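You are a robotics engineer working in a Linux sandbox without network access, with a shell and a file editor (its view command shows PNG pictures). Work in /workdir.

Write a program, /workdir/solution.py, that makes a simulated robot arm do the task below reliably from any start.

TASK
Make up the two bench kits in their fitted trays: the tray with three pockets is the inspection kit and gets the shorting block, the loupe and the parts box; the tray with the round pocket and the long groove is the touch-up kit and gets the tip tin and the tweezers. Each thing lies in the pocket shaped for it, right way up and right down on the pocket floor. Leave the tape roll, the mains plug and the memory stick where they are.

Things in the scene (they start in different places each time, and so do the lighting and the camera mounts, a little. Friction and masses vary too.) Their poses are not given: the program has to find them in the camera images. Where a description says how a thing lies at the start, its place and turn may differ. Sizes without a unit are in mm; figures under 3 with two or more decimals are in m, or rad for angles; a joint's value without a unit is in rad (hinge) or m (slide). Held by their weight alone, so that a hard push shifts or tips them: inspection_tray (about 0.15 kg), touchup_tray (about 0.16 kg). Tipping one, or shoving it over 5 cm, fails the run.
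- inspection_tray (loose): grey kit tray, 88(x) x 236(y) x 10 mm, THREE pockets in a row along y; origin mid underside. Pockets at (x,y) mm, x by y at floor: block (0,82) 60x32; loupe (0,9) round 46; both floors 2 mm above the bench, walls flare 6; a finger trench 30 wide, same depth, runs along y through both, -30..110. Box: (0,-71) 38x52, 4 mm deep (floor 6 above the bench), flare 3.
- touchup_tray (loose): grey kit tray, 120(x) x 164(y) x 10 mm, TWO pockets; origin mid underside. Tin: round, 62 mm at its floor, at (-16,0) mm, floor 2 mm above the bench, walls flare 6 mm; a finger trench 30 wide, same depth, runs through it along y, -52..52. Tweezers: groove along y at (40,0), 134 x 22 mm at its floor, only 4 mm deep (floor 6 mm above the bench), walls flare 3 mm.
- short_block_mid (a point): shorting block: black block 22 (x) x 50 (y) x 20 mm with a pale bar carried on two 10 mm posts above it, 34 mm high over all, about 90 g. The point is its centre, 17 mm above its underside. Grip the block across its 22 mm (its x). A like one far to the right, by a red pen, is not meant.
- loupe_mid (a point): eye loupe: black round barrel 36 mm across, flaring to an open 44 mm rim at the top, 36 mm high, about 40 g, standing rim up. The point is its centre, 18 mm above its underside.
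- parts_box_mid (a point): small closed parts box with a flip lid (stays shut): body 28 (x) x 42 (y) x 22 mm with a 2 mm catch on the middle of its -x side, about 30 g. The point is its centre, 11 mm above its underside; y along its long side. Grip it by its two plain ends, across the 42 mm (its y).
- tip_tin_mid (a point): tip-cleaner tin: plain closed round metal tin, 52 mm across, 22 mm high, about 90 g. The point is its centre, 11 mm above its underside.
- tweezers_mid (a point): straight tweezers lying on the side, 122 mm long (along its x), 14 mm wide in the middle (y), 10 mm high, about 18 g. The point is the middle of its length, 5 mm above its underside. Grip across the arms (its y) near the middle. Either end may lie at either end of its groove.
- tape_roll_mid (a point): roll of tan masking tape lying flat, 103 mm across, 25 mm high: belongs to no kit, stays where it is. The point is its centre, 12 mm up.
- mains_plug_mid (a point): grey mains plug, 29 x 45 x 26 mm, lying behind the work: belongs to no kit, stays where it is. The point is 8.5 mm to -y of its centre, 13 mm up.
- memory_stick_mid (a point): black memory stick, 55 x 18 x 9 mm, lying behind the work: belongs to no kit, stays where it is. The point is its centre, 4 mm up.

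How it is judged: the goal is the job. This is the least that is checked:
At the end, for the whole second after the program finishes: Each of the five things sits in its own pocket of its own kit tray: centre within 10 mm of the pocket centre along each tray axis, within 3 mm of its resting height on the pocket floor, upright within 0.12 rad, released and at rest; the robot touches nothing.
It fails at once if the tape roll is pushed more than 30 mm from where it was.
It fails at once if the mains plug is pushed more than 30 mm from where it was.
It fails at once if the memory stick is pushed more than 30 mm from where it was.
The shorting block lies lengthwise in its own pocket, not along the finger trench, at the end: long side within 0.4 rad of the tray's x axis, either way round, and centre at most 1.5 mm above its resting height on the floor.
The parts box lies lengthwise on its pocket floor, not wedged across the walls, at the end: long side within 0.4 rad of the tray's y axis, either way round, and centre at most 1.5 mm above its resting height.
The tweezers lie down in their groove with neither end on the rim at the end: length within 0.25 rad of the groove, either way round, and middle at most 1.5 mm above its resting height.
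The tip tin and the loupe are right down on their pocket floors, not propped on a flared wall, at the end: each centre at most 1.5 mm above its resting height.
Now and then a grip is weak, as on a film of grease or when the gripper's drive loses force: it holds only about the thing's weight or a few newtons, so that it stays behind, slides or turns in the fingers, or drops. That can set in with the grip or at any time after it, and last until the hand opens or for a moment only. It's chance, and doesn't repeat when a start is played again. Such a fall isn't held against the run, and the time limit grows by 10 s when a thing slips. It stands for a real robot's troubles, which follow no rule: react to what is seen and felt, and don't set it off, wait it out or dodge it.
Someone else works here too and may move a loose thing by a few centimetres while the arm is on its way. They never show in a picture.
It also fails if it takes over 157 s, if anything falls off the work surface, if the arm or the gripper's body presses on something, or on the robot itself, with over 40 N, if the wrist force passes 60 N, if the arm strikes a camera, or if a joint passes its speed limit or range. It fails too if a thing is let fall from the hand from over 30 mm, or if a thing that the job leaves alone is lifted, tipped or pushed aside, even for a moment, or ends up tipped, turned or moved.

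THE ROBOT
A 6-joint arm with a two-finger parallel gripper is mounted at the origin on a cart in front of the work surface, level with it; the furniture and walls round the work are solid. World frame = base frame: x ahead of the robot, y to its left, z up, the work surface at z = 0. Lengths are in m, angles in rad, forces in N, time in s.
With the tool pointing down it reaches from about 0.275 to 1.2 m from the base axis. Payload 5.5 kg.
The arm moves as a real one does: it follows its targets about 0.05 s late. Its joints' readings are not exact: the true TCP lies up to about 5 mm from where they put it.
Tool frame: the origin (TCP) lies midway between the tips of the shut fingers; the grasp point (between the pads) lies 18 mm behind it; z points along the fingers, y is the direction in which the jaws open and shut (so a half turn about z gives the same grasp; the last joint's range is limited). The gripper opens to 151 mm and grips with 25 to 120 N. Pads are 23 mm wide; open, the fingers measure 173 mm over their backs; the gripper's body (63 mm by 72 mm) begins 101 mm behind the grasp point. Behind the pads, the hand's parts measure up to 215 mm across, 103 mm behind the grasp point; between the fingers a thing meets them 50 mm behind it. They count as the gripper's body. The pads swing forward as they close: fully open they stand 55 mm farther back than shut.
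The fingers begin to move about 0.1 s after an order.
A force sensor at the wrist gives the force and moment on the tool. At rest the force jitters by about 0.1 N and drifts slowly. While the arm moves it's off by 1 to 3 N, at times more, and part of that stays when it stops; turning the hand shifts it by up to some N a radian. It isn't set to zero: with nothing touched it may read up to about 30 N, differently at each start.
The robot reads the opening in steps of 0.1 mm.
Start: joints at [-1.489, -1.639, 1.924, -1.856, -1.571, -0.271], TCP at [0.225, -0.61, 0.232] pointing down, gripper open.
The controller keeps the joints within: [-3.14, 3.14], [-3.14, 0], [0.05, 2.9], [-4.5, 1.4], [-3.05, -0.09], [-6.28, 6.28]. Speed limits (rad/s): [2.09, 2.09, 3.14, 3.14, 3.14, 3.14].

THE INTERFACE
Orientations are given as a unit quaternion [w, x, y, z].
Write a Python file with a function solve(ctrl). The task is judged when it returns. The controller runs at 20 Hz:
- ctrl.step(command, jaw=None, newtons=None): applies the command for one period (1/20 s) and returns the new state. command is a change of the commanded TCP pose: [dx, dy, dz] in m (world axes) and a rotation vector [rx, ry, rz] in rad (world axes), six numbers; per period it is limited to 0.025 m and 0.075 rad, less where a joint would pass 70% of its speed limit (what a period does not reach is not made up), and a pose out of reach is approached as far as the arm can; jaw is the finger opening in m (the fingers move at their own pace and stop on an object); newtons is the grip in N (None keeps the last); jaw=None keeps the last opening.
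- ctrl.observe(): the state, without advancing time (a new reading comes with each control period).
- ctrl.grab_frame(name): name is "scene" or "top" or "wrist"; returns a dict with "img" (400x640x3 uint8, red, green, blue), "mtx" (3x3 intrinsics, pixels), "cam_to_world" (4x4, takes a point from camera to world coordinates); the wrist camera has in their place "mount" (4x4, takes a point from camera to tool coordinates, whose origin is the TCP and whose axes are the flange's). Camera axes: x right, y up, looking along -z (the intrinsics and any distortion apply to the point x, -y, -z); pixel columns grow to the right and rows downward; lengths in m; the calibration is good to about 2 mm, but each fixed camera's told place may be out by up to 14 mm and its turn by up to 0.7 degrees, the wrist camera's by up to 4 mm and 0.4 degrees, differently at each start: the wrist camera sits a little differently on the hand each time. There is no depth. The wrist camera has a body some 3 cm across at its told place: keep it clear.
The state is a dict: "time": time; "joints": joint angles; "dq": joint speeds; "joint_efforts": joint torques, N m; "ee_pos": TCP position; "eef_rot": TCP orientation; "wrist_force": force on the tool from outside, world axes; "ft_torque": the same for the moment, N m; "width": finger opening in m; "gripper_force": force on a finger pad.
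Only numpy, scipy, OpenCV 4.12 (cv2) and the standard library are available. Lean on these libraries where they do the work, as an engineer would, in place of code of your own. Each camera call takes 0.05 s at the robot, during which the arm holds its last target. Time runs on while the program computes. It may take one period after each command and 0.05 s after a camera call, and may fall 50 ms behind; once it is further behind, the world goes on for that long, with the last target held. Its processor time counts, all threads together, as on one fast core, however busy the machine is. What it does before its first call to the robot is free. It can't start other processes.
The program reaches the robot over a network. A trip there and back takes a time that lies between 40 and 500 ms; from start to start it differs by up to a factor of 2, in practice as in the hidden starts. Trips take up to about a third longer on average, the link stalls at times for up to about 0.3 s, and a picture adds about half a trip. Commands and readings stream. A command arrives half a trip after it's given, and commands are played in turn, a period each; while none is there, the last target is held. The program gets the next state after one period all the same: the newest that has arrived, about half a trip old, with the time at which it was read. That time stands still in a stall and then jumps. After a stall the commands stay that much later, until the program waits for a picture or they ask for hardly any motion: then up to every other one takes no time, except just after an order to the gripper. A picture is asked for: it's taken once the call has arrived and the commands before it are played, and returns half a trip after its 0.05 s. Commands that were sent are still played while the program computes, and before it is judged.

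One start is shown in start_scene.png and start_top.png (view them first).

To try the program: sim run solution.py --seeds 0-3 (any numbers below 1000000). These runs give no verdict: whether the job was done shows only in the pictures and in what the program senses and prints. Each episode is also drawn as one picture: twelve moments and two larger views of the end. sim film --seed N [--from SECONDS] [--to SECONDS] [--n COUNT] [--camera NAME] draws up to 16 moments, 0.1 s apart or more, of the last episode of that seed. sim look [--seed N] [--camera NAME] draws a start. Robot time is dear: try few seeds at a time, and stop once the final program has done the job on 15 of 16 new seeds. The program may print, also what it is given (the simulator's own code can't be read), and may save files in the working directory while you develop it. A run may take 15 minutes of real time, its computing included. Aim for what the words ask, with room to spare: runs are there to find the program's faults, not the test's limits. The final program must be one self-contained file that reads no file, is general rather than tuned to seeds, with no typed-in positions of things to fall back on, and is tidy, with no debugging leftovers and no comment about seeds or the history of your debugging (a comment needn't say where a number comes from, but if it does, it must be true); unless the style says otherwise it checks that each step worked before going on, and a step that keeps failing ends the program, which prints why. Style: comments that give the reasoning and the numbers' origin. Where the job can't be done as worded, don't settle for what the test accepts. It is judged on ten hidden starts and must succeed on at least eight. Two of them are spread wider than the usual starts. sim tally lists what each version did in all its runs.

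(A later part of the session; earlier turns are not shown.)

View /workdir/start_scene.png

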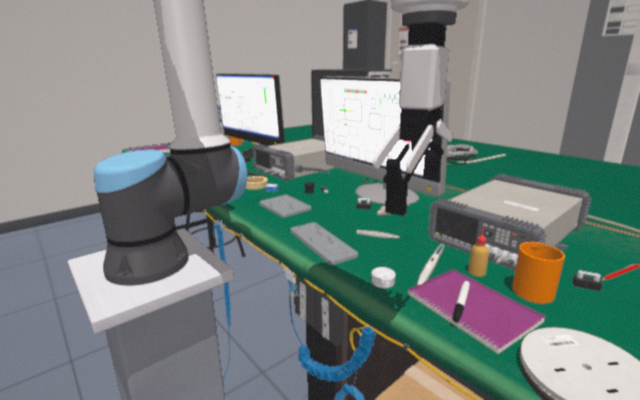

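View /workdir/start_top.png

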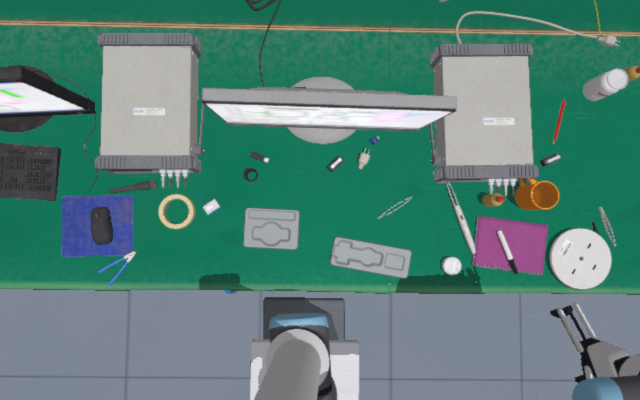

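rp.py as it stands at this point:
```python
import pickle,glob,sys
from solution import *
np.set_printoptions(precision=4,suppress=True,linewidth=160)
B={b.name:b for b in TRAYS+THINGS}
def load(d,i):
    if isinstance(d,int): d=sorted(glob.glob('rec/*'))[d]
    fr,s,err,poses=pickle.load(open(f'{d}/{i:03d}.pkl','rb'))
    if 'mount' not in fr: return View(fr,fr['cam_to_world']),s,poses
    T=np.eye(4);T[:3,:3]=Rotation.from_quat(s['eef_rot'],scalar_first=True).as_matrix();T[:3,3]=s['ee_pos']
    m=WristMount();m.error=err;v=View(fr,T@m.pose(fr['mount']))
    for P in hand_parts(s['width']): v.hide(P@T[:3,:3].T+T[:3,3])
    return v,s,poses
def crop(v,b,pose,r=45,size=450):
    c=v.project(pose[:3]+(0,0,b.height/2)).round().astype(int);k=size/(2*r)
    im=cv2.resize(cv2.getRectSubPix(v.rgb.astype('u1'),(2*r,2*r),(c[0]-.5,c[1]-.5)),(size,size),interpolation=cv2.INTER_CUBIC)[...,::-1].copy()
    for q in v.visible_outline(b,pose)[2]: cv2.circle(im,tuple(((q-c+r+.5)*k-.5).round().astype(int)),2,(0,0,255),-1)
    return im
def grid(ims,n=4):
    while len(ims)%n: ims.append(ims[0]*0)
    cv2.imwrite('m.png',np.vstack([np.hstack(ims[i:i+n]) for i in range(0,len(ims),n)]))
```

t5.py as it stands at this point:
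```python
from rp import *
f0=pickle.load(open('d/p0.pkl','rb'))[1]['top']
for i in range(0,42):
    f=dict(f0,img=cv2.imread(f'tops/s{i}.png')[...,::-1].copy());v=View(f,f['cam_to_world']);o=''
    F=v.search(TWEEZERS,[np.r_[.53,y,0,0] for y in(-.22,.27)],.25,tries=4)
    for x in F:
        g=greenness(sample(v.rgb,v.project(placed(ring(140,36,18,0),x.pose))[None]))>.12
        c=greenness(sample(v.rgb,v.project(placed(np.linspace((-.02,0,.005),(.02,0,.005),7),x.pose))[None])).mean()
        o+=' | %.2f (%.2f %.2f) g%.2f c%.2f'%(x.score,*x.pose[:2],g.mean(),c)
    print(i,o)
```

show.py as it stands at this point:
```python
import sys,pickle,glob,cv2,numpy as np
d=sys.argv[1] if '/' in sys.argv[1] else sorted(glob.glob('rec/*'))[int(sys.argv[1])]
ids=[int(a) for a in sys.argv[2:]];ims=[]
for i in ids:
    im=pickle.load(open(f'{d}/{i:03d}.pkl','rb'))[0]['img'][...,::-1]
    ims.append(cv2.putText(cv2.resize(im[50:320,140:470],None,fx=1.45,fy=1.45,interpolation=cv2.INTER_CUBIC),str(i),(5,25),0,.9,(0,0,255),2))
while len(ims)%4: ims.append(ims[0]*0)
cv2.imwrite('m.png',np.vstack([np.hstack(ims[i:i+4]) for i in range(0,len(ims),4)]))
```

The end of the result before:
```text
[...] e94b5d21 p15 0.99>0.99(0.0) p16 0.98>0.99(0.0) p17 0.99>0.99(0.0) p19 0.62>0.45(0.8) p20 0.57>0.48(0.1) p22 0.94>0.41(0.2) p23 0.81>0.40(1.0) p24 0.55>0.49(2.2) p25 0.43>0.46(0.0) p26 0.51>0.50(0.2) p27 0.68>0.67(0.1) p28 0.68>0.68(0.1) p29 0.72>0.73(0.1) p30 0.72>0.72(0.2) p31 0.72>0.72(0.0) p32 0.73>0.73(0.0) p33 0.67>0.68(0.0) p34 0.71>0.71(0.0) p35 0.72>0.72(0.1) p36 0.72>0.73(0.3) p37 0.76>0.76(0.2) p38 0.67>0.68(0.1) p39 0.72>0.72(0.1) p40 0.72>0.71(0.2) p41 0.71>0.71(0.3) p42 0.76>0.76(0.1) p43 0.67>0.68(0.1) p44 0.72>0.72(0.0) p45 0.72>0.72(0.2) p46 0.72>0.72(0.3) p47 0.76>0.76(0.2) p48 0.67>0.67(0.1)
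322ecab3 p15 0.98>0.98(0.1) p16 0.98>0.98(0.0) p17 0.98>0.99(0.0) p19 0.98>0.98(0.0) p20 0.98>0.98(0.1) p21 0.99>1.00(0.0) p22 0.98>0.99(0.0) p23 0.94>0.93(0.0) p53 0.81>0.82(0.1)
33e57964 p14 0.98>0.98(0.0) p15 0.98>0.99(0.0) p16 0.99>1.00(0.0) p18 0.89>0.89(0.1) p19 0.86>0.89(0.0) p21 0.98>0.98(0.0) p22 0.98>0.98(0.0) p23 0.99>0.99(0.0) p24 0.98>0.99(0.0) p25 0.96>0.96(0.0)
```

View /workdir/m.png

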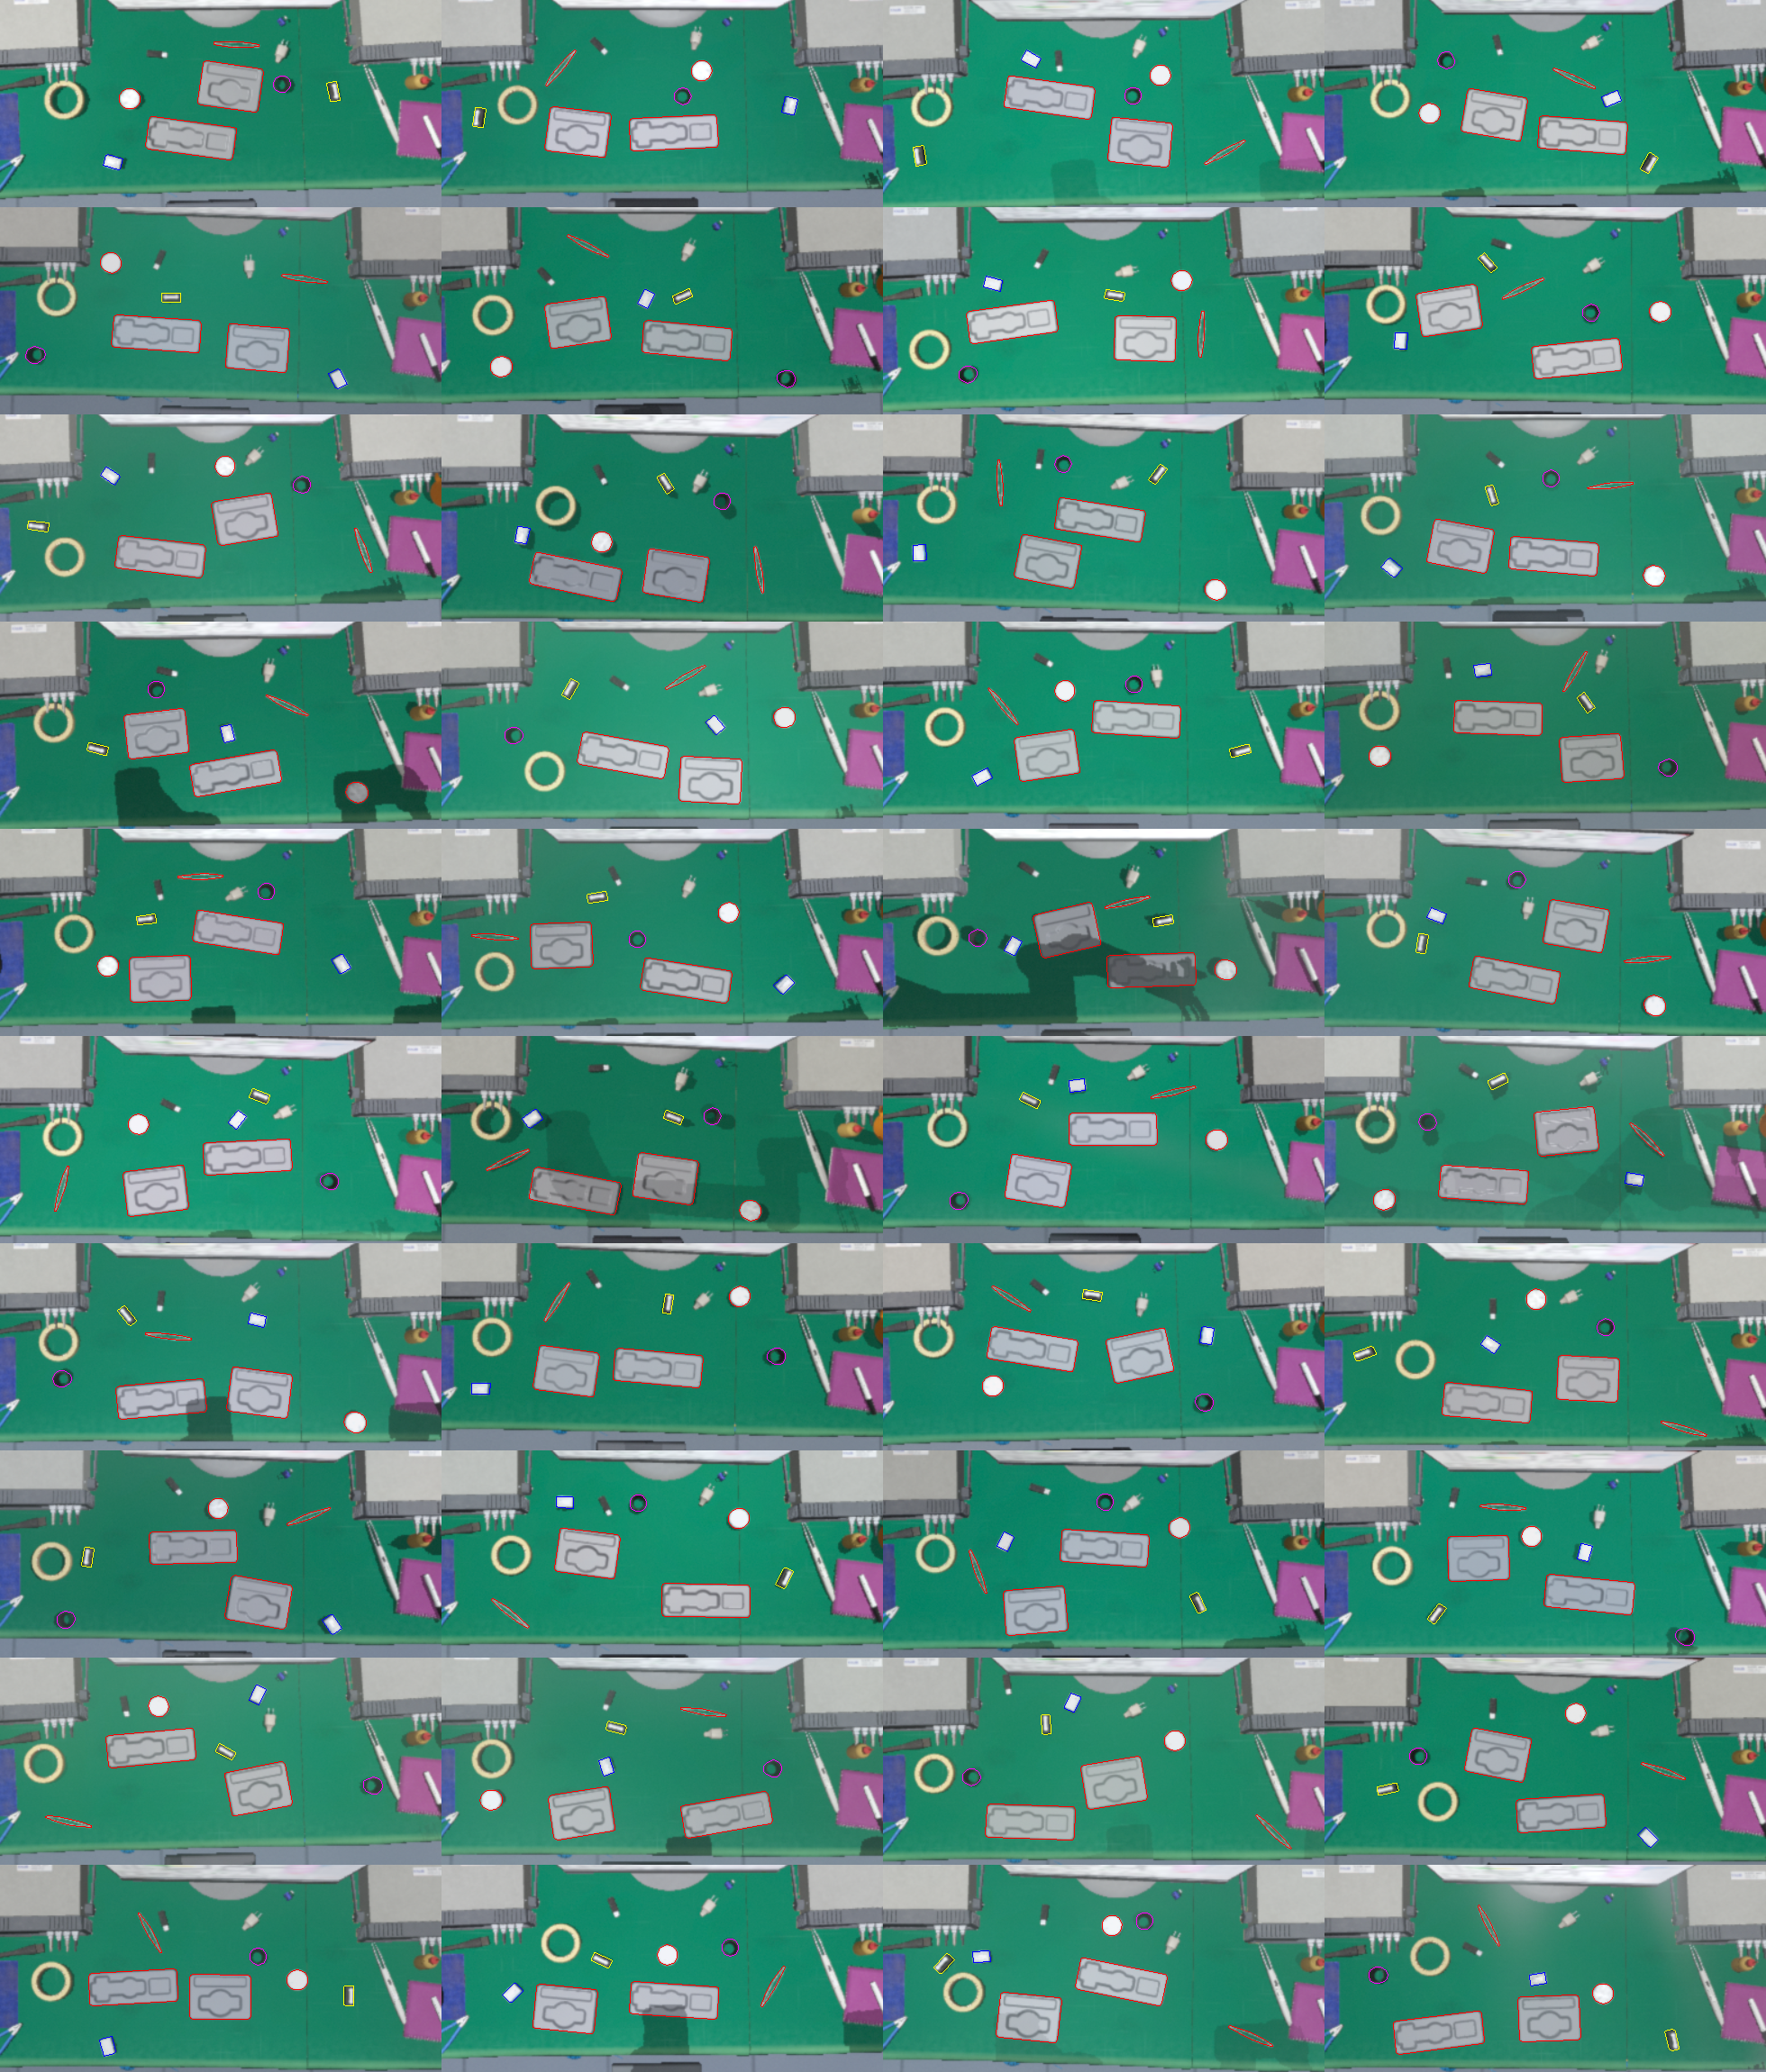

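```bash
cd /workdir && cat > t5.py <<'E'
from rp import *
ims=[]
for i in (20,41,6,39,25,14,15,10):
    im=cv2.imread(f'tops/s{i}.png');g=greenness(im[...,::-1].astype('f'))
    o=im.copy();o[g<.2]=(0,255,255);o[g<.12]=(0,0,255);ims.append(o[110:300,120:530])
grid(ims)
E
python3 t5.py
cat > tip.py <<'E'

# lay the box on its side once, on clear mat
_pl=Job.place;_T={'n':0};_rng=np.random.default_rng()
def _place(self,thing,*a,**k):
    if thing is BOX and not _T['n']:
        _T['n']=1;arm=self.arm;grip=self.pick(thing)
        self.carry(thing,grip,self.carry_route(thing,grip,self.free_spot(thing,True),10*MM))
        b=self.bench(arm.target);arm.move([arm.at_height(b+.035)]);arm.lean(1.1);arm.move([arm.at_height(b+.022)]);arm.picture('wrist')
        arm.open(.056);self.poses[thing]=self.resting(thing,arm.target+(0,0,0,grip[3]));arm.move([arm.at_height(b+VIEW)]);arm.lean(-1.1)
        raise Slipped('forced on its side')
    return _pl(self,thing,*a,**k)
Job.place=_place
E
cat dev.py tip.py > devtip.py; sim run devtip.py --seeds 20,41 2>&1 | tail -60
```

View /workdir/m.png

```text
seed 20: ran (82.72 s, 7.02 s of it while the program computed)
  peaks (forces smoothed over 0.04 s; joint_speed as a share of its limit): {'wrist_N': 12.34, 'joint_speed': 0.58}; upsets: ['short_block was moved 26 mm at 2.7 s']
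  printed:
    /workdir/rec/1799231665_9cd2dc84
    heights [-1.4015 -2.6501] shift [ 4.3013 15.2699] mount [-1.2868  0.4244 -0.5616 -1.1517]
      14.1 s  shorting block: floor felt +0.9 mm from its expected height
      16.1 s  shorting block: in its pocket, +0.1, -0.2 mm and -0.00 rad off centre
      27.8 s  loupe: floor felt +0.3 mm from its expected height
      29.9 s  loupe: in its pocket, -0.6, -0.3 mm and +0.00 rad off centre
      44.1 s  parts box: forced on its side
      44.9 s  parts box: not where expected, looking from higher up
      49.7 s  parts box: lies badly, standing it on the mat first
      53.6 s  parts box: the fingers shut to 0.0 mm
      54.9 s  parts box: lies badly, standing it on the mat first
      58.6 s  parts box: the fingers shut to 0.0 mm
      60.0 s  parts box: lies badly, standing it on the mat first
      63.6 s  parts box: the fingers shut to 0.0 mm
      65.0 s  parts box: lies badly, standing it on the mat first
      68.8 s  parts box: the fingers shut to 0.0 mm
      70.1 s  parts box: lies badly, standing it on the mat first
      74.0 s  parts box: the fingers shut to 0.0 mm
      75.4 s  parts box: lies badly, standing it on the mat first
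      79.5 s  parts box: the fingers shut to 0.0 mm
      80.9 s  stopped: the parts box is not in its pocket after 7 tries
seed 41: ran (110.7 s, 1.6 s of it while the program computed)
  peaks (forces smoothed over 0.04 s; joint_speed as a share of its limit): {'wrist_N': 19.2, 'joint_speed': 0.6}; upsets: ['short_block was moved 15 mm at 1.6 s']
  printed:
    /workdir/rec/1799231664_f5f02813
    heights [-3.5098 -3.7877] shift [12.5001 -5.4215] mount [-3.2562  0.1995  0.5466  0.6441]
      17.7 s  shorting block: floor felt +0.9 mm from its expected height
      19.7 s  shorting block: in its pocket, +0.1, -0.2 mm and +0.00 rad off centre
      27.7 s  loupe: floor felt +1.7 mm from its expected height
      30.0 s  loupe: in its pocket, +0.4, -0.1 mm and +0.00 rad off centre
      43.2 s  parts box: forced on its side
      43.9 s  parts box: lies badly, standing it on the mat first
      72.6 s  parts box: floor felt +1.2 mm from its expected height
      74.6 s  parts box: in its pocket, +0.3, -0.0 mm and -0.01 rad off centre
      82.6 s  tweezers: slipped on lifting
      94.4 s  tweezers: floor felt +0.6 mm from its expected height
      96.5 s  tweezers: in its pocket, -0.1, +1.9 mm and +0.00 rad off centre
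     104.6 s  tip tin: floor felt +4.0 mm from its expected height
     106.6 s  tip tin: in its pocket, +0.5, -0.3 mm and +0.00 rad off centre
     109.3 s  both kits are made up
seed 20 drawn, picture: /workdir/pics/film_25_20.png
seed 41 drawn, picture: /workdir/pics/film_25_41.png
2 run
```

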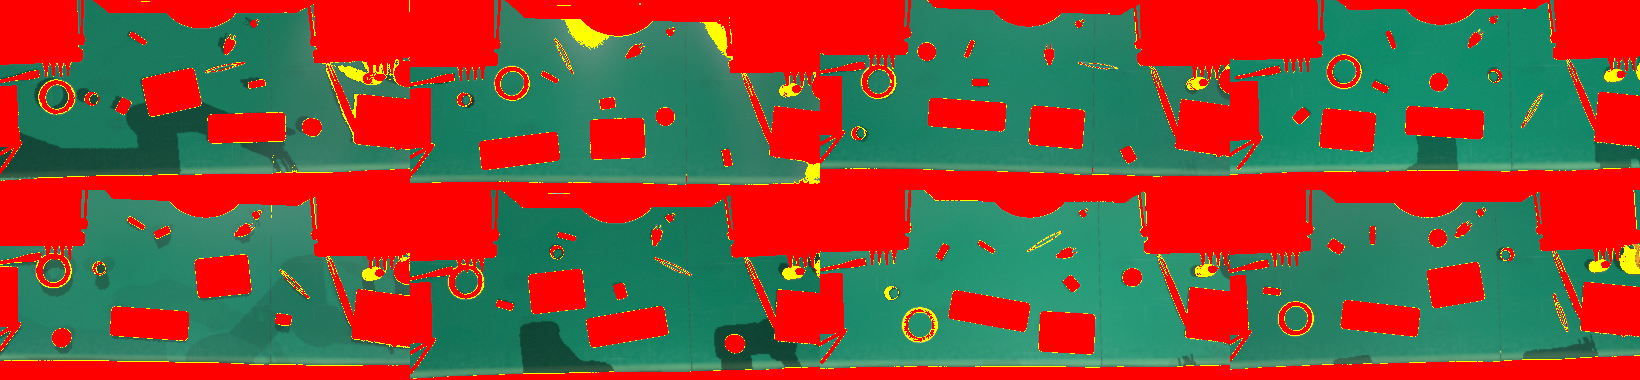

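```bash
cd /workdir && awk '$1>38 && $1<56' rec/1799231665_9cd2dc84/log.txt | cut -c1-170 | awk '{ if ($3!="fit" || $0 ~ /sc 0\.[5-9]/) print}'; awk '$1>96' rec/1799231664_f5f02813/log.txt| cut -c1-150; python3 show.py rec/1799231665_9cd2dc84 17 18 19 20 21 22 23 24; cat st.py
```

View /workdir/m.png

```text
  40.5 #17 pic [ 0.5     0.2     0.0195 -4.7124] w=41.3 gf=25.6
  44.1 #17 SAY parts box: forced on its side
  44.9 #18 pic [ 0.5     0.2     0.0725 -4.7124] w=60.0 gf=0.0
  44.9 #18    fit parts box [ 0.4997  0.179  -0.0025 -7.8815 -0.0139  0.3376] sc 0.52 seen 1.00 moved [ -0.3  -1.4   0.  -27.6 -13.9 -12.4]
  44.9 #18    fit parts box [ 0.4996  0.1779 -0.0025 -1.6035 -0.0247  1.2608] sc 0.55 seen 1.00 moved [  2.2  14.6   0.   98.2 -24.7 910.8]
  44.9 #18    fit parts box [ 0.4992  0.1865 -0.0025  1.5631  0.0494  1.2438] sc 0.54 seen 1.00 moved [ -0.4   6.6   0.   25.   24.7 -17.1]
  44.9 #18    fit parts box [ 0.4996  0.1779 -0.0025 -7.8914 -0.0305  1.2587] sc 0.55 seen 1.00 moved [  0.9   8.    0.  -37.4 -30.5 508.7]
  44.9 #18    fit parts box [ 0.4996  0.1805 -0.0025 -7.8819 -0.0109  0.7734] sc 0.58 seen 1.00 moved [ -0.4  -1.2   0.  -27.9 -10.9  23.4]
  44.9 #18    fit parts box [ 0.4992  0.1865 -0.0025 -4.7203  0.0519  1.2412] sc 0.54 seen 1.00 moved [ -0.4   6.7   0.   29.5  21.4 -17.5]
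  44.9 #18    fit parts box [ 0.4995  0.1848 -0.0025 -7.8908 -0.0303  1.1837] sc 0.59 seen 1.00 moved [ -0.5   0.5   0.  -36.8 -30.3  33.7]
  44.9 #18    fit parts box [ 0.4995  0.1819 -0.0025 -7.8856 -0.0216  1.58  ] sc 0.89 seen 1.00 moved [ -0.5   5.5   0.  -31.7 -21.6 430. ]
  44.9 #18    fit parts box [ 0.4997  0.1867 -0.0025 -4.7252  0.0131  1.1581] sc 0.55 seen 1.00 moved [  0.2   0.    0.   24.  -17.1 -25.6]
  44.9 #18    fit parts box [ 0.4993  0.1844 -0.0025 -4.7156  0.0413  1.5599] sc 0.57 seen 1.00 moved [ -0.2   0.5   0.   28.4  19.7 -20.1]
  44.9 #18    fit parts box [ 0.4996  0.1821 -0.0025 -7.8858 -0.0182  1.5936] sc 0.89 seen 1.00 moved [ -0.4  -0.9   0.  -31.8 -18.2  43.6]
  44.9 #18    fit parts box [ 0.4998  0.193  -0.0025 -4.7182  0.031   1.5917] sc 0.59 seen 1.00 moved [-0.2 -0.4  0.  -5.8 31.  41.7]
  44.9 #18    fit parts box [ 0.4998  0.1844 -0.0025 -4.7211  0.023   1.5629] sc 0.57 seen 1.00 moved [  0.1   0.3   0.   23.    4.9 -30.7]
  44.9 #18    fit parts box [ 0.4995  0.1822 -0.0025 -1.601  -0.0114  1.5982] sc 0.89 seen 1.00 moved [ -0.2  -8.9   0.  -24.4  19.7   6.4]
  44.9 #18 SAY parts box: not where expected, looking from higher up
  47.3 #19 pic [ 0.56    0.2     0.16   -3.1416] w=60.0 gf=0.0
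  47.3 #19    fit parts box [ 0.5973  0.0272 -0.0025 -6.0672] sc 0.69 seen 1.00 moved [-0.6  0.7 -0.  41.4]
  47.3 #19    fit parts box [ 0.5775  0.1214 -0.0025 -6.0766] sc 0.64 seen 1.00 moved [-1.4  1.8 -0.  32.1]
  47.3 #19    fit parts box [ 0.5025  0.1802 -0.0025 -7.8909 -0.0573  0.8534] sc 0.50 seen 1.00 moved [ -4.1  -2.6   0.  -36.9 -57.3 103.4]
  47.3 #19    fit parts box [ 0.5023  0.1852 -0.0025 -7.918  -0.0677  1.4895] sc 0.75 seen 1.00 moved [ -2.5   4.1   0.  -64.  -67.7 339.5]
  47.3 #19    fit parts box [ 0.5024  0.1879 -0.0025 -4.6786  0.0735  1.5216] sc 0.61 seen 1.00 moved [ -2.5  -6.9  -0.   33.8  73.5 371.6]
  47.3 #19    fit parts box [ 0.5023  0.1882 -0.0025 -4.7112  0.0649  1.6027] sc 0.75 seen 1.00 moved [ -0.    1.    0.   65.2  -2.8 113.2]
  47.3 #19    fit parts box [ 0.5023  0.1857 -0.0025 -1.6363 -0.0753  1.5231] sc 0.75 seen 1.00 moved [ -0.   -0.2   0.  -99.2  -1.8   1.5]
  47.3 #19    fit parts box [ 0.5024  0.1879 -0.0025 -4.6794  0.0718  1.5215] sc 0.61 seen 1.00 moved [ -2.5  -1.8   0.   32.9  71.8 -28.5]
  47.3 #19    fit parts box [ 0.5023  0.1851 -0.0025 -7.913  -0.0611  1.6386] sc 0.92 seen 1.00 moved [  3.7  -1.1   0.  -59.1 -61.1  88.6]
  47.3 #19    fit parts box [ 0.5023  0.1857 -0.0025 -1.6354 -0.0748  1.5225] sc 0.75 seen 1.00 moved [ -0.   -0.2   0.  -97.5  -2.9   1. ]
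  47.3 #19    fit parts box [ 0.5024  0.1881 -0.0025 -4.7014  0.0739  1.6211] sc 0.74 seen 1.00 moved [  0.    0.9   0.   70.   12.8 -17.4]
  47.3 #19    fit parts box [ 0.5958  0.0299  0.0024 -6.075 ] sc 0.68 seen 1.00 moved [-1.5  2.7 -0.  -7.8]
  49.7 #20 pic [ 0.5958  0.0299  0.0724 -2.9334] w=60.0 gf=0.0
  49.7 #20    fit parts box [ 0.5923  0.0301  0.0024 -6.0785] sc 0.54 seen 1.00 moved [-3.5  0.2 -0.  -3.5]
  49.7 #20    fit parts box [ 0.5942  0.021   0.0024 -6.0838] sc 0.67 seen 1.00 moved [-0.3 -1.2 -0.  -8.8]
  49.7 #20    fit parts box [ 0.5966  0.0073  0.0024 -6.1016] sc 0.60 seen 0.92 moved [ -0.5  -2.   -0.  -26.6]
  49.7 #20    fit parts box [ 0.5913  0.0349  0.0024 -6.0773] sc 0.55 seen 1.00 moved [-0.7 -0.1 -0.  -2.3]
  49.7 #20    fit parts box [ 0.5942  0.021   0.0025 -6.0837] sc 0.67 seen 1.00 moved [-0.  -0.  -0.   0.1]
  49.7 #20 SAY parts box: lies badly, standing it on the mat first
  51.1 #21 pic [ 0.5942  0.021   0.0345 -2.9421] w=60.0 gf=0.0
  51.1 #21    fit parts box [ 0.5929  0.0208  0.0025 -6.0611] sc 0.65 seen 1.00 moved [-1.3 -0.2 -0.  22.6]
  51.1 #21    fit parts box [ 0.5929  0.0208  0.0025 -6.0587] sc 0.65 seen 1.00 moved [-0.2 -0.2 -0.  25. ]
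  51.1 #21    fit parts box [ 0.5912  0.0292  0.0025 -6.0784] sc 0.61 seen 0.86 moved [ 0.3  0.4 -0.   5.3]
  51.1 #21    fit parts box [ 0.5881  0.0448  0.0025 -6.0997] sc 0.55 seen 0.74 moved [ -0.5   1.7  -0.  -16. ]
  51.1 #21    fit parts box [ 0.5929  0.0208  0.0025 -6.0606] sc 0.65 seen 1.00 moved [ 0.  -0.  -0.   0.5]
  52.9 #21 closed 0.0
  53.6 #21 SAY parts box: the fingers shut to 0.0 mm
  54.9 #22 pic [ 0.5929  0.0208  0.0725 -2.919 ] w=60.0 gf=0.0
  54.9 #22    fit parts box [ 0.5938  0.0204  0.0025 -6.0734] sc 0.68 seen 1.00 moved [  0.9  -0.5  -0.  -12.7]
  54.9 #22    fit parts box [ 0.5938  0.0204  0.0025 -6.0677] sc 0.68 seen 1.00 moved [-0.4 -0.4 -0.  -7.1]
  54.9 #22    fit parts box [ 0.596   0.0066  0.0025 -6.1059] sc 0.57 seen 1.00 moved [ -0.8  -1.4  -0.  -45.3]
  54.9 #22    fit parts box [ 0.5938  0.0203  0.0025 -6.0749] sc 0.68 seen 1.00 moved [-0.  -0.  -0.  -1.5]
  54.9 #22 SAY parts box: lies badly, standing it on the mat first
  96.5 #35 pic [ 0.4689 -0.0399  0.0714 -1.5159] w=32.0 gf=0.0
  96.5 #35    fit touch-up tray [ 0.4293 -0.0419 -0.0035  0.0537] sc 0.98 seen 0.85 moved [ 0.4  0.1  0.  -1.2]
  96.5 #35    fit tweezers [ 0.4691 -0.0379  0.0025  1.6282] sc 0.81 seen 1.00 moved [-0.2  1.9  0.   3.7]
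  96.5 #35    fit tweezers [ 0.4691 -0.0379  0.0025  1.6282] sc 0.81 seen 1.00 moved [ 0. -0.  0.  0.]
  96.5 #35    fit tweezers [ 0.4693 -0.0398  0.0025  1.6245] sc 0.77 seen 1.00 moved [0. 0. 0. 0.]
  96.5 #35 SAY tweezers: in its pocket, -0.1, +1.9 mm and +0.00 rad off centre
  97.7 #36 pic [ 0.4964 -0.1853  0.0713 -1.5171] w=69.9 gf=0.0
  97.7 #36    fit tip tin [ 0.4959 -0.1808 -0.0035 -0.    ] sc 0.98 seen 1.00 moved [-0.5  4.6 -0.  -0. ]
  97.7 #36    fit tip tin [ 0.4959 -0.1807 -0.0037 -0.    ] sc 0.98 seen 1.00 moved [ 0.  0. -0. -0.]
  98.8 #37 pic [ 0.4959 -0.1807  0.0283 -1.5171] w=69.9 gf=0.0
  98.8 #37    fit tip tin [ 0.4959 -0.181  -0.0037 -0.    ] sc 0.98 seen 1.00 moved [-0.1 -0.3 -0.  -0. ]
  98.8 #37    fit tip tin [ 0.4959 -0.181  -0.0037 -0.    ] sc 0.98 seen 1.00 moved [-0.  0. -0.  0.]
 100.0 #37 closed 51.0
 101.0 #38 pic [ 0.4959 -0.181   0.0309 -1.5171] w=50.8 gf=26.1
 101.0 #38    fit tip tin [ 0.4958 -0.181   0.0264 -1.5171] sc 0.99 seen 0.65 moved [-0. -0. -0. -0.]
 101.0 #38    fit tip tin [ 0.4959 -0.181   0.0264 -1.5171] sc 0.99 seen 0.65 moved [0. 0. 0. 0.]
 101.0 #38 in_hand 0.0
 103.0 #39 pic [ 0.4134 -0.0428  0.031  -3.0879] w=50.8 gf=26.1
 103.0 #39    fit tip tin [ 0.4119 -0.0428  0.0265 -3.0879] sc 0.17 seen 0.67 moved [-1.4  0.   0.  -0. ]
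 103.0 #39    fit tip tin [ 0.4138 -0.0429  0.0265 -3.0879] sc 0.51 seen 0.64 moved [ 0.4 -0.1  0.   0. ]
 103.0 #39    fit tip tin [ 0.4134 -0.0428  0.0265 -3.0879] sc 0.05 seen 0.66 moved [0. 0. 0. 0.]
 103.0 #39    fit tip tin [ 0.4134 -0.0428  0.0265 -3.0879] sc 0.46 seen 0.65 moved [0. 0. 0. 0.]
 103.0 #39 in_hand 0.0
 103.0 #39    fit touch-up tray [ 0.4299 -0.0417 -0.0035  0.0528] sc 0.99 seen 0.54 moved [ 0.6  0.3  0.  -0.9]
 103.8 #40 pic [ 0.414  -0.0425  0.017  -3.0888] w=50.8 gf=26.1
 103.8 #40    fit tip tin [ 0.4119 -0.043   0.0125 -3.0888] sc 0.32 seen 0.68 moved [-2.  -0.5  0.  -0. ]
 103.8 #40    fit tip tin [ 0.4142 -0.0424  0.0125 -3.0888] sc 0.50 seen 0.64 moved [ 0.3  0.1  0.  -0. ]
 103.8 #40    fit tip tin [ 0.414  -0.0425  0.0125 -3.0888] sc 0.08 seen 0.66 moved [0. 0. 0. 0.]
 103.8 #40    fit tip tin [ 0.414  -0.0425  0.0125 -3.0888] sc 0.50 seen 0.65 moved [0. 0. 0. 0.]
 103.8 #40 in_hand 0.0
 103.8 #40    fit touch-up tray [ 0.4298 -0.0416 -0.0035  0.0529] sc 0.99 seen 0.52 moved [-0.1  0.1  0.   0.1]
 104.6 #40 feel True at 0.0070 lowest (np.float64(-2.630024535834382e-05),)
 104.6 #40 SAY tip tin: floor felt +4.0 mm from its expected height
 106.6 #41 pic [ 0.4138 -0.0424  0.0715 -3.0887] w=69.9 gf=0.0
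 106.6 #41    fit touch-up tray [ 0.4303 -0.0416 -0.0035  0.0531] sc 0.99 seen 0.66 moved [ 0.5 -0.1  0.   0.2]
 106.6 #41    fit tip tin [ 0.4115 -0.0427 -0.0015  0.0531] sc 0.54 seen 1.00 moved [-2.8 -0.2  0.   0. ]
 106.6 #41    fit tip tin [ 0.4148 -0.0427 -0.0015  0.0531] sc 0.61 seen 1.00 moved [ 0.5 -0.2 -0.  -0. ]
 106.6 #41    fit tip tin [ 0.4116 -0.0427 -0.0015  0.0531] sc 0.54 seen 1.00 moved [-1.4  2.3  0.  -0. ]
 106.6 #41    fit tip tin [ 0.4148 -0.0427 -0.0015  0.0531] sc 0.61 seen 1.00 moved [ 1.8  2.3 -0.  -0. ]
 106.6 #41    fit tip tin [ 0.3926  0.0161 -0.0015  0.0531] sc 0.35 seen 0.93 moved [ 0.2  0.4 -0.   0. ]
 106.6 #41    fit tip tin [ 0.3926  0.0161 -0.0015  0.0531] sc 0.35 seen 0.93 moved [ 0.2  0.4 -0.   0. ]
 106.6 #41    fit tip tin [ 0.3911  0.0092 -0.0015  0.0531] sc 0.36 seen 0.95 moved [-1.2 -0.   0.  -0. ]
 106.6 #41    fit tip tin [ 0.3923  0.0092 -0.0015  0.0531] sc 0.39 seen 0.91 moved [ 0. -0.  0.  0.]
 106.6 #41    fit tip tin [ 0.4117 -0.0428 -0.0015  0.0531] sc 0.54 seen 1.00 moved [-3.1 -0.1  0.   0. ]
 106.6 #41    fit tip tin [ 0.4149 -0.0427 -0.0015  0.0531] sc 0.61 seen 1.00 moved [ 0.  0. -0.  0.]
 106.6 #41    fit tip tin [ 0.4143 -0.0425 -0.0015  0.0531] sc 0.38 seen 1.00 moved [0. 0. 0. 0.]
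 106.6 #41    fit tip tin [ 0.4143 -0.0425 -0.0015  0.0531] sc 0.61 seen 1.00 moved [0. 0. 0. 0.]
 106.6 #41 SAY tip tin: in its pocket, +0.5, -0.3 mm and +0.00 rad off centre
 107.7 #42 pic [ 0.4903 -0.0416  0.1    -3.1416] w=60.0 gf=0.0
 107.7 #42    fit touch-up tray [ 0.4302 -0.0423 -0.0035  0.0525] sc 0.98 seen 1.00 moved [-0.1 -0.7 -0.  -0.6]
 107.7 #42    fit tweezers [ 0.4701 -0.036   0.0025  1.6341] sc 0.70 seen 1.00 moved [ 0.1  2.3 -0.   7. ]
 107.7 #42    fit tweezers [ 0.4701 -0.036   0.0025  1.6341] sc 0.70 seen 1.00 moved [ 0.1  2.3 -0.   7. ]
 107.7 #42    fit tweezers [ 0.4708 -0.0571  0.0025  1.5769] sc 0.49 seen 1.00 moved [ 0.8 -1.1  0.  10.3]
 107.7 #42    fit tweezers [ 0.4684 -0.0226  0.0025  1.6677] sc 0.52 seen 1.00 moved [ -0.1  -1.8   0.  -19.8]
 107.7 #42    fit tweezers [ 0.4702 -0.0358  0.0014  1.6348] sc 0.70 seen 1.00 moved [ 0.2  0.3 -0.   0.7]
 107.7 #42    fit tweezers [ 0.47   -0.0383  0.0025  1.627 ] sc 0.66 seen 1.00 moved [0. 0. 0. 0.]
 107.7 #42    fit tip tin [ 0.4134 -0.0434 -0.0015  0.0525] sc 0.93 seen 1.00 moved [-1.4  0.   0.   0. ]
 107.7 #42    fit tip tin [ 0.4134 -0.0434 -0.0015  0.0525] sc 0.93 seen 1.00 moved [-0.  0.  0.  0.]
 107.7 #42    fit tip tin [ 0.4148 -0.0434 -0.0015  0.0525] sc 0.77 seen 1.00 moved [0. 0. 0. 0.]
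 107.7 #42    fit tip tin [ 0.4148 -0.0434 -0.0015  0.0525] sc 0.77 seen 1.00 moved [0. 0. 0. 0.]
 109.3 #43 pic [ 0.451   0.2512  0.1    -3.1416] w=60.0 gf=0.0
 109.3 #43    fit inspection tray [ 0.3916  0.2501 -0.0038  0.1426] sc 0.98 seen 1.00 moved [ 0.6 -1.1  0.  -0.1]
 109.3 #43    fit shorting block [ 0.3796  0.3316 -0.0018  1.7094] sc 0.91 seen 1.00 moved [-0.5  0.5  0.  -4.7]
 109.3 #43    fit shorting block [ 0.3796  0.3316 -0.0018  1.7096] sc 0.91 seen 1.00 moved [ 0.  -0.   0.   0.2]
 109.3 #43    fit shorting block [ 0.3801  0.3311 -0.0018  1.7142] sc 0.79 seen 1.00 moved [0. 0. 0. 0.]
 109.3 #43    fit loupe [ 0.3907  0.2587 -0.0018  0.1426] sc 0.96 seen 1.00 moved [-0.1 -0.2 -0.  -0. ]
 109.3 #43    fit loupe [ 0.3907  0.2587 -0.0018  0.1426] sc 0.96 seen 1.00 moved [-0.  0. -0. -0.]
 109.3 #43    fit loupe [ 0.3907  0.259  -0.0018  0.1426] sc 0.96 seen 1.00 moved [0. 0. 0. 0.]
 109.3 #43    fit parts box [0.402  0.1795 0.0022 0.1491] sc 0.92 seen 1.00 moved [ 0.1 -0.3  0.  13.7]
 109.3 #43    fit parts box [0.402  0.1795 0.0022 0.1494] sc 0.92 seen 1.00 moved [-0.  -0.   0.   0.3]
 109.3 #43    fit parts box [0.402  0.1798 0.0022 0.1354] sc 0.92 seen 1.00 moved [0. 0. 0. 0.]
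 109.3 #43 SAY both kits are made up
import pickle,glob,numpy as np,sys
np.set_printoptions(precision=1,suppress=True,linewidth=170,threshold=100000)
d=sys.argv[1] if '/' in sys.argv[1] else sorted(glob.glob('rec/*'))[int(sys.argv[1])]
for n in sys.argv[2:]:
    L=np.array(pickle.load(open(d+'/s%03d.st'%int(n),'rb')));L[:,[1,2,3,7,9,10,11,13]]*=1000;print(n,'t x y z fx fy fz w gf tz');print(L[:,[0,1,2,3,4,5,6,7,8,11]])
```

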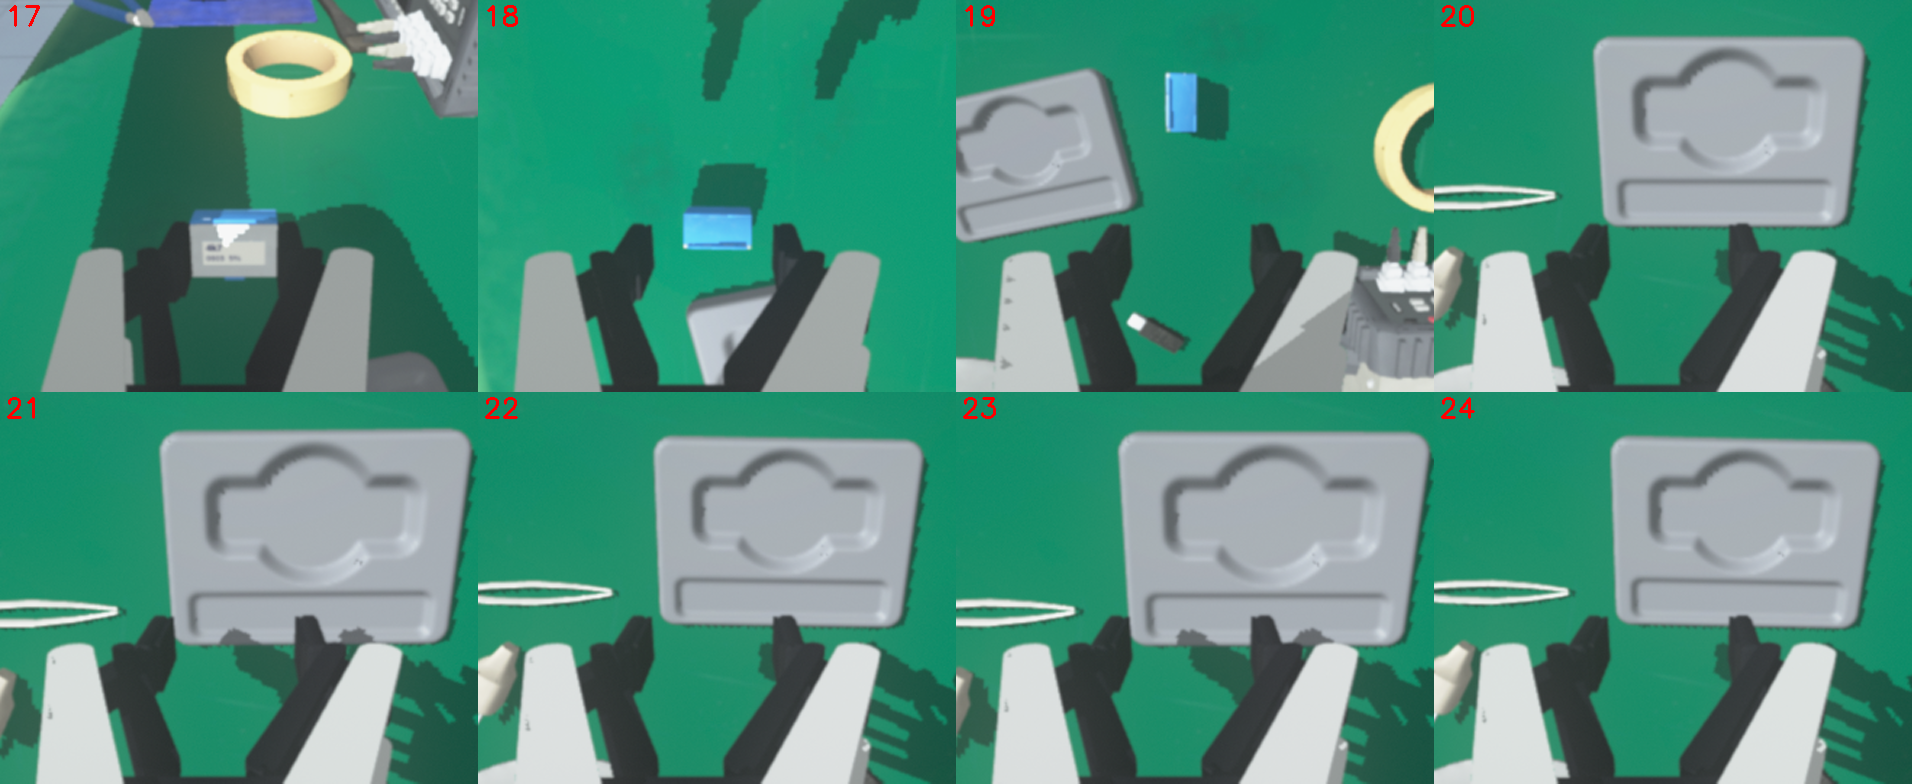

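```bash
cd /workdir && python3 st.py rec/1799231664_f5f02813 41 | head -40;  python3 show.py rec/1799231664_f5f02813 38 39 40 41 42 43 21 22
```

View /workdir/m.png

```text
41 t x y z fx fy fz w gf tz
[[103.9 413.9 -42.4  16.9  -2.4   1.    3.2  50.8  26.1  16.8]
 [103.9 413.9 -42.5  16.9  -2.6   0.9   3.4  50.8  26.1  16. ]
 [104.  413.9 -42.4  16.9  -2.4   1.2   3.3  50.8  26.1  14.3]
 [104.  413.9 -42.5  16.8  -2.7   0.8   3.7  50.8  26.1  12. ]
 [104.1 413.9 -42.5  16.3  -2.6   1.    4.1  50.8  26.1   9.7]
 [104.2 414.  -42.5  15.1  -3.1   1.    3.8  50.8  26.1   8. ]
 [104.2 414.  -42.5  13.5  -3.2   1.1   3.8  50.8  26.1   7.2]
 [104.2 413.9 -42.4  11.5  -2.6   0.7   2.9  50.8  26.1   7. ]
 [104.3 413.8 -42.4   9.3  -2.7   0.7   3.2  50.8  26.1   7. ]
 [104.3 413.6 -42.2   7.4  -2.8   1.    2.5  50.8  26.1   7. ]
 [104.4 413.6 -42.3   6.9  -2.5   0.9   3.   50.8  26.1   7. ]
 [104.4 413.6 -42.3   6.8  -2.3   0.8   3.2  50.8  26.1   6.7]
 [104.5 413.7 -42.3   6.9  -2.1   0.6   3.5  51.8   9.6   6.4]
 [104.5 413.7 -42.4   6.9  -2.2   1.    3.3  52.    6.1   6.2]
 [104.6 413.9 -42.5   7.   -3.6   1.7  12.4  50.8  24.8   6.2]
 [104.6 414.2 -42.6   7.   -4.8   2.4  16.   50.8  25.1   7.2]
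 [104.7 414.4 -42.7   6.9  -5.1   2.8  19.4  50.8  25.4   7.2]
 [104.7 414.6 -42.8   6.8  -5.5   2.4  20.3  50.8  25.5   7.2]
 [104.8 414.5 -42.8   7.1  -0.9   0.5   7.1  50.8  25.5   7.2]
 [104.8 414.1 -42.5   7.3  -2.4   1.5   3.   50.7  26.1   7.2]
 [104.9 413.9 -42.4   7.3  -2.9   1.4   3.1  51.2  16.4   7.2]
 [104.9 413.8 -42.4   7.2  -2.5   1.1   3.9  57.1   0.    7.2]
 [105.  413.8 -42.4   7.2  -2.5   1.3   3.8  61.9   0.    7.2]
 [105.  413.8 -42.4   7.2  -2.5   1.    4.   62.1   0.    7.4]
 [105.1 413.8 -42.4   7.2  -2.6   1.1   3.8  62.1   0.    8.2]
 [105.2 413.8 -42.4   7.2  -2.8   1.    3.9  62.1   0.   10. ]
 [105.2 413.8 -42.4   7.3  -2.5   1.3   3.8  62.1   0.   13.2]
 [105.2 413.7 -42.3   7.4  -2.6   0.9   3.5  62.1   0.   17.4]
 [105.3 413.6 -42.3   8.8  -2.4   0.9   3.4  62.1   0.   22.2]
 [105.3 413.6 -42.3  10.2  -3.2   1.2   3.2  62.1   0.   27.2]
 [105.4 413.5 -42.3  13.2  -2.4   0.8   3.1  62.1   0.   32.2]
 [105.4 413.6 -42.3  17.4  -1.8   1.2   3.7  62.1   0.   37.2]
 [105.5 413.7 -42.3  23.9  -3.1   1.3   4.   62.1   0.   42.2]
 [105.5 413.7 -42.3  27.3  -3.    1.    4.1  62.1   0.   47.2]
 [105.6 413.8 -42.4  30.7  -2.7   1.2   3.7  62.1   0.   52.2]
 [105.6 413.8 -42.4  38.3  -2.2   1.    3.6  62.1   0.   57.2]
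 [105.7 413.8 -42.4  42.5  -2.9   1.2   3.8  62.1   0.   61.9]
 [105.7 413.8 -42.4  47.4  -2.    1.6   4.2  62.1   0.   65.9]
 [105.8 413.8 -42.4  53.3  -3.1   0.8   3.7  62.1   0.   68.9]
```

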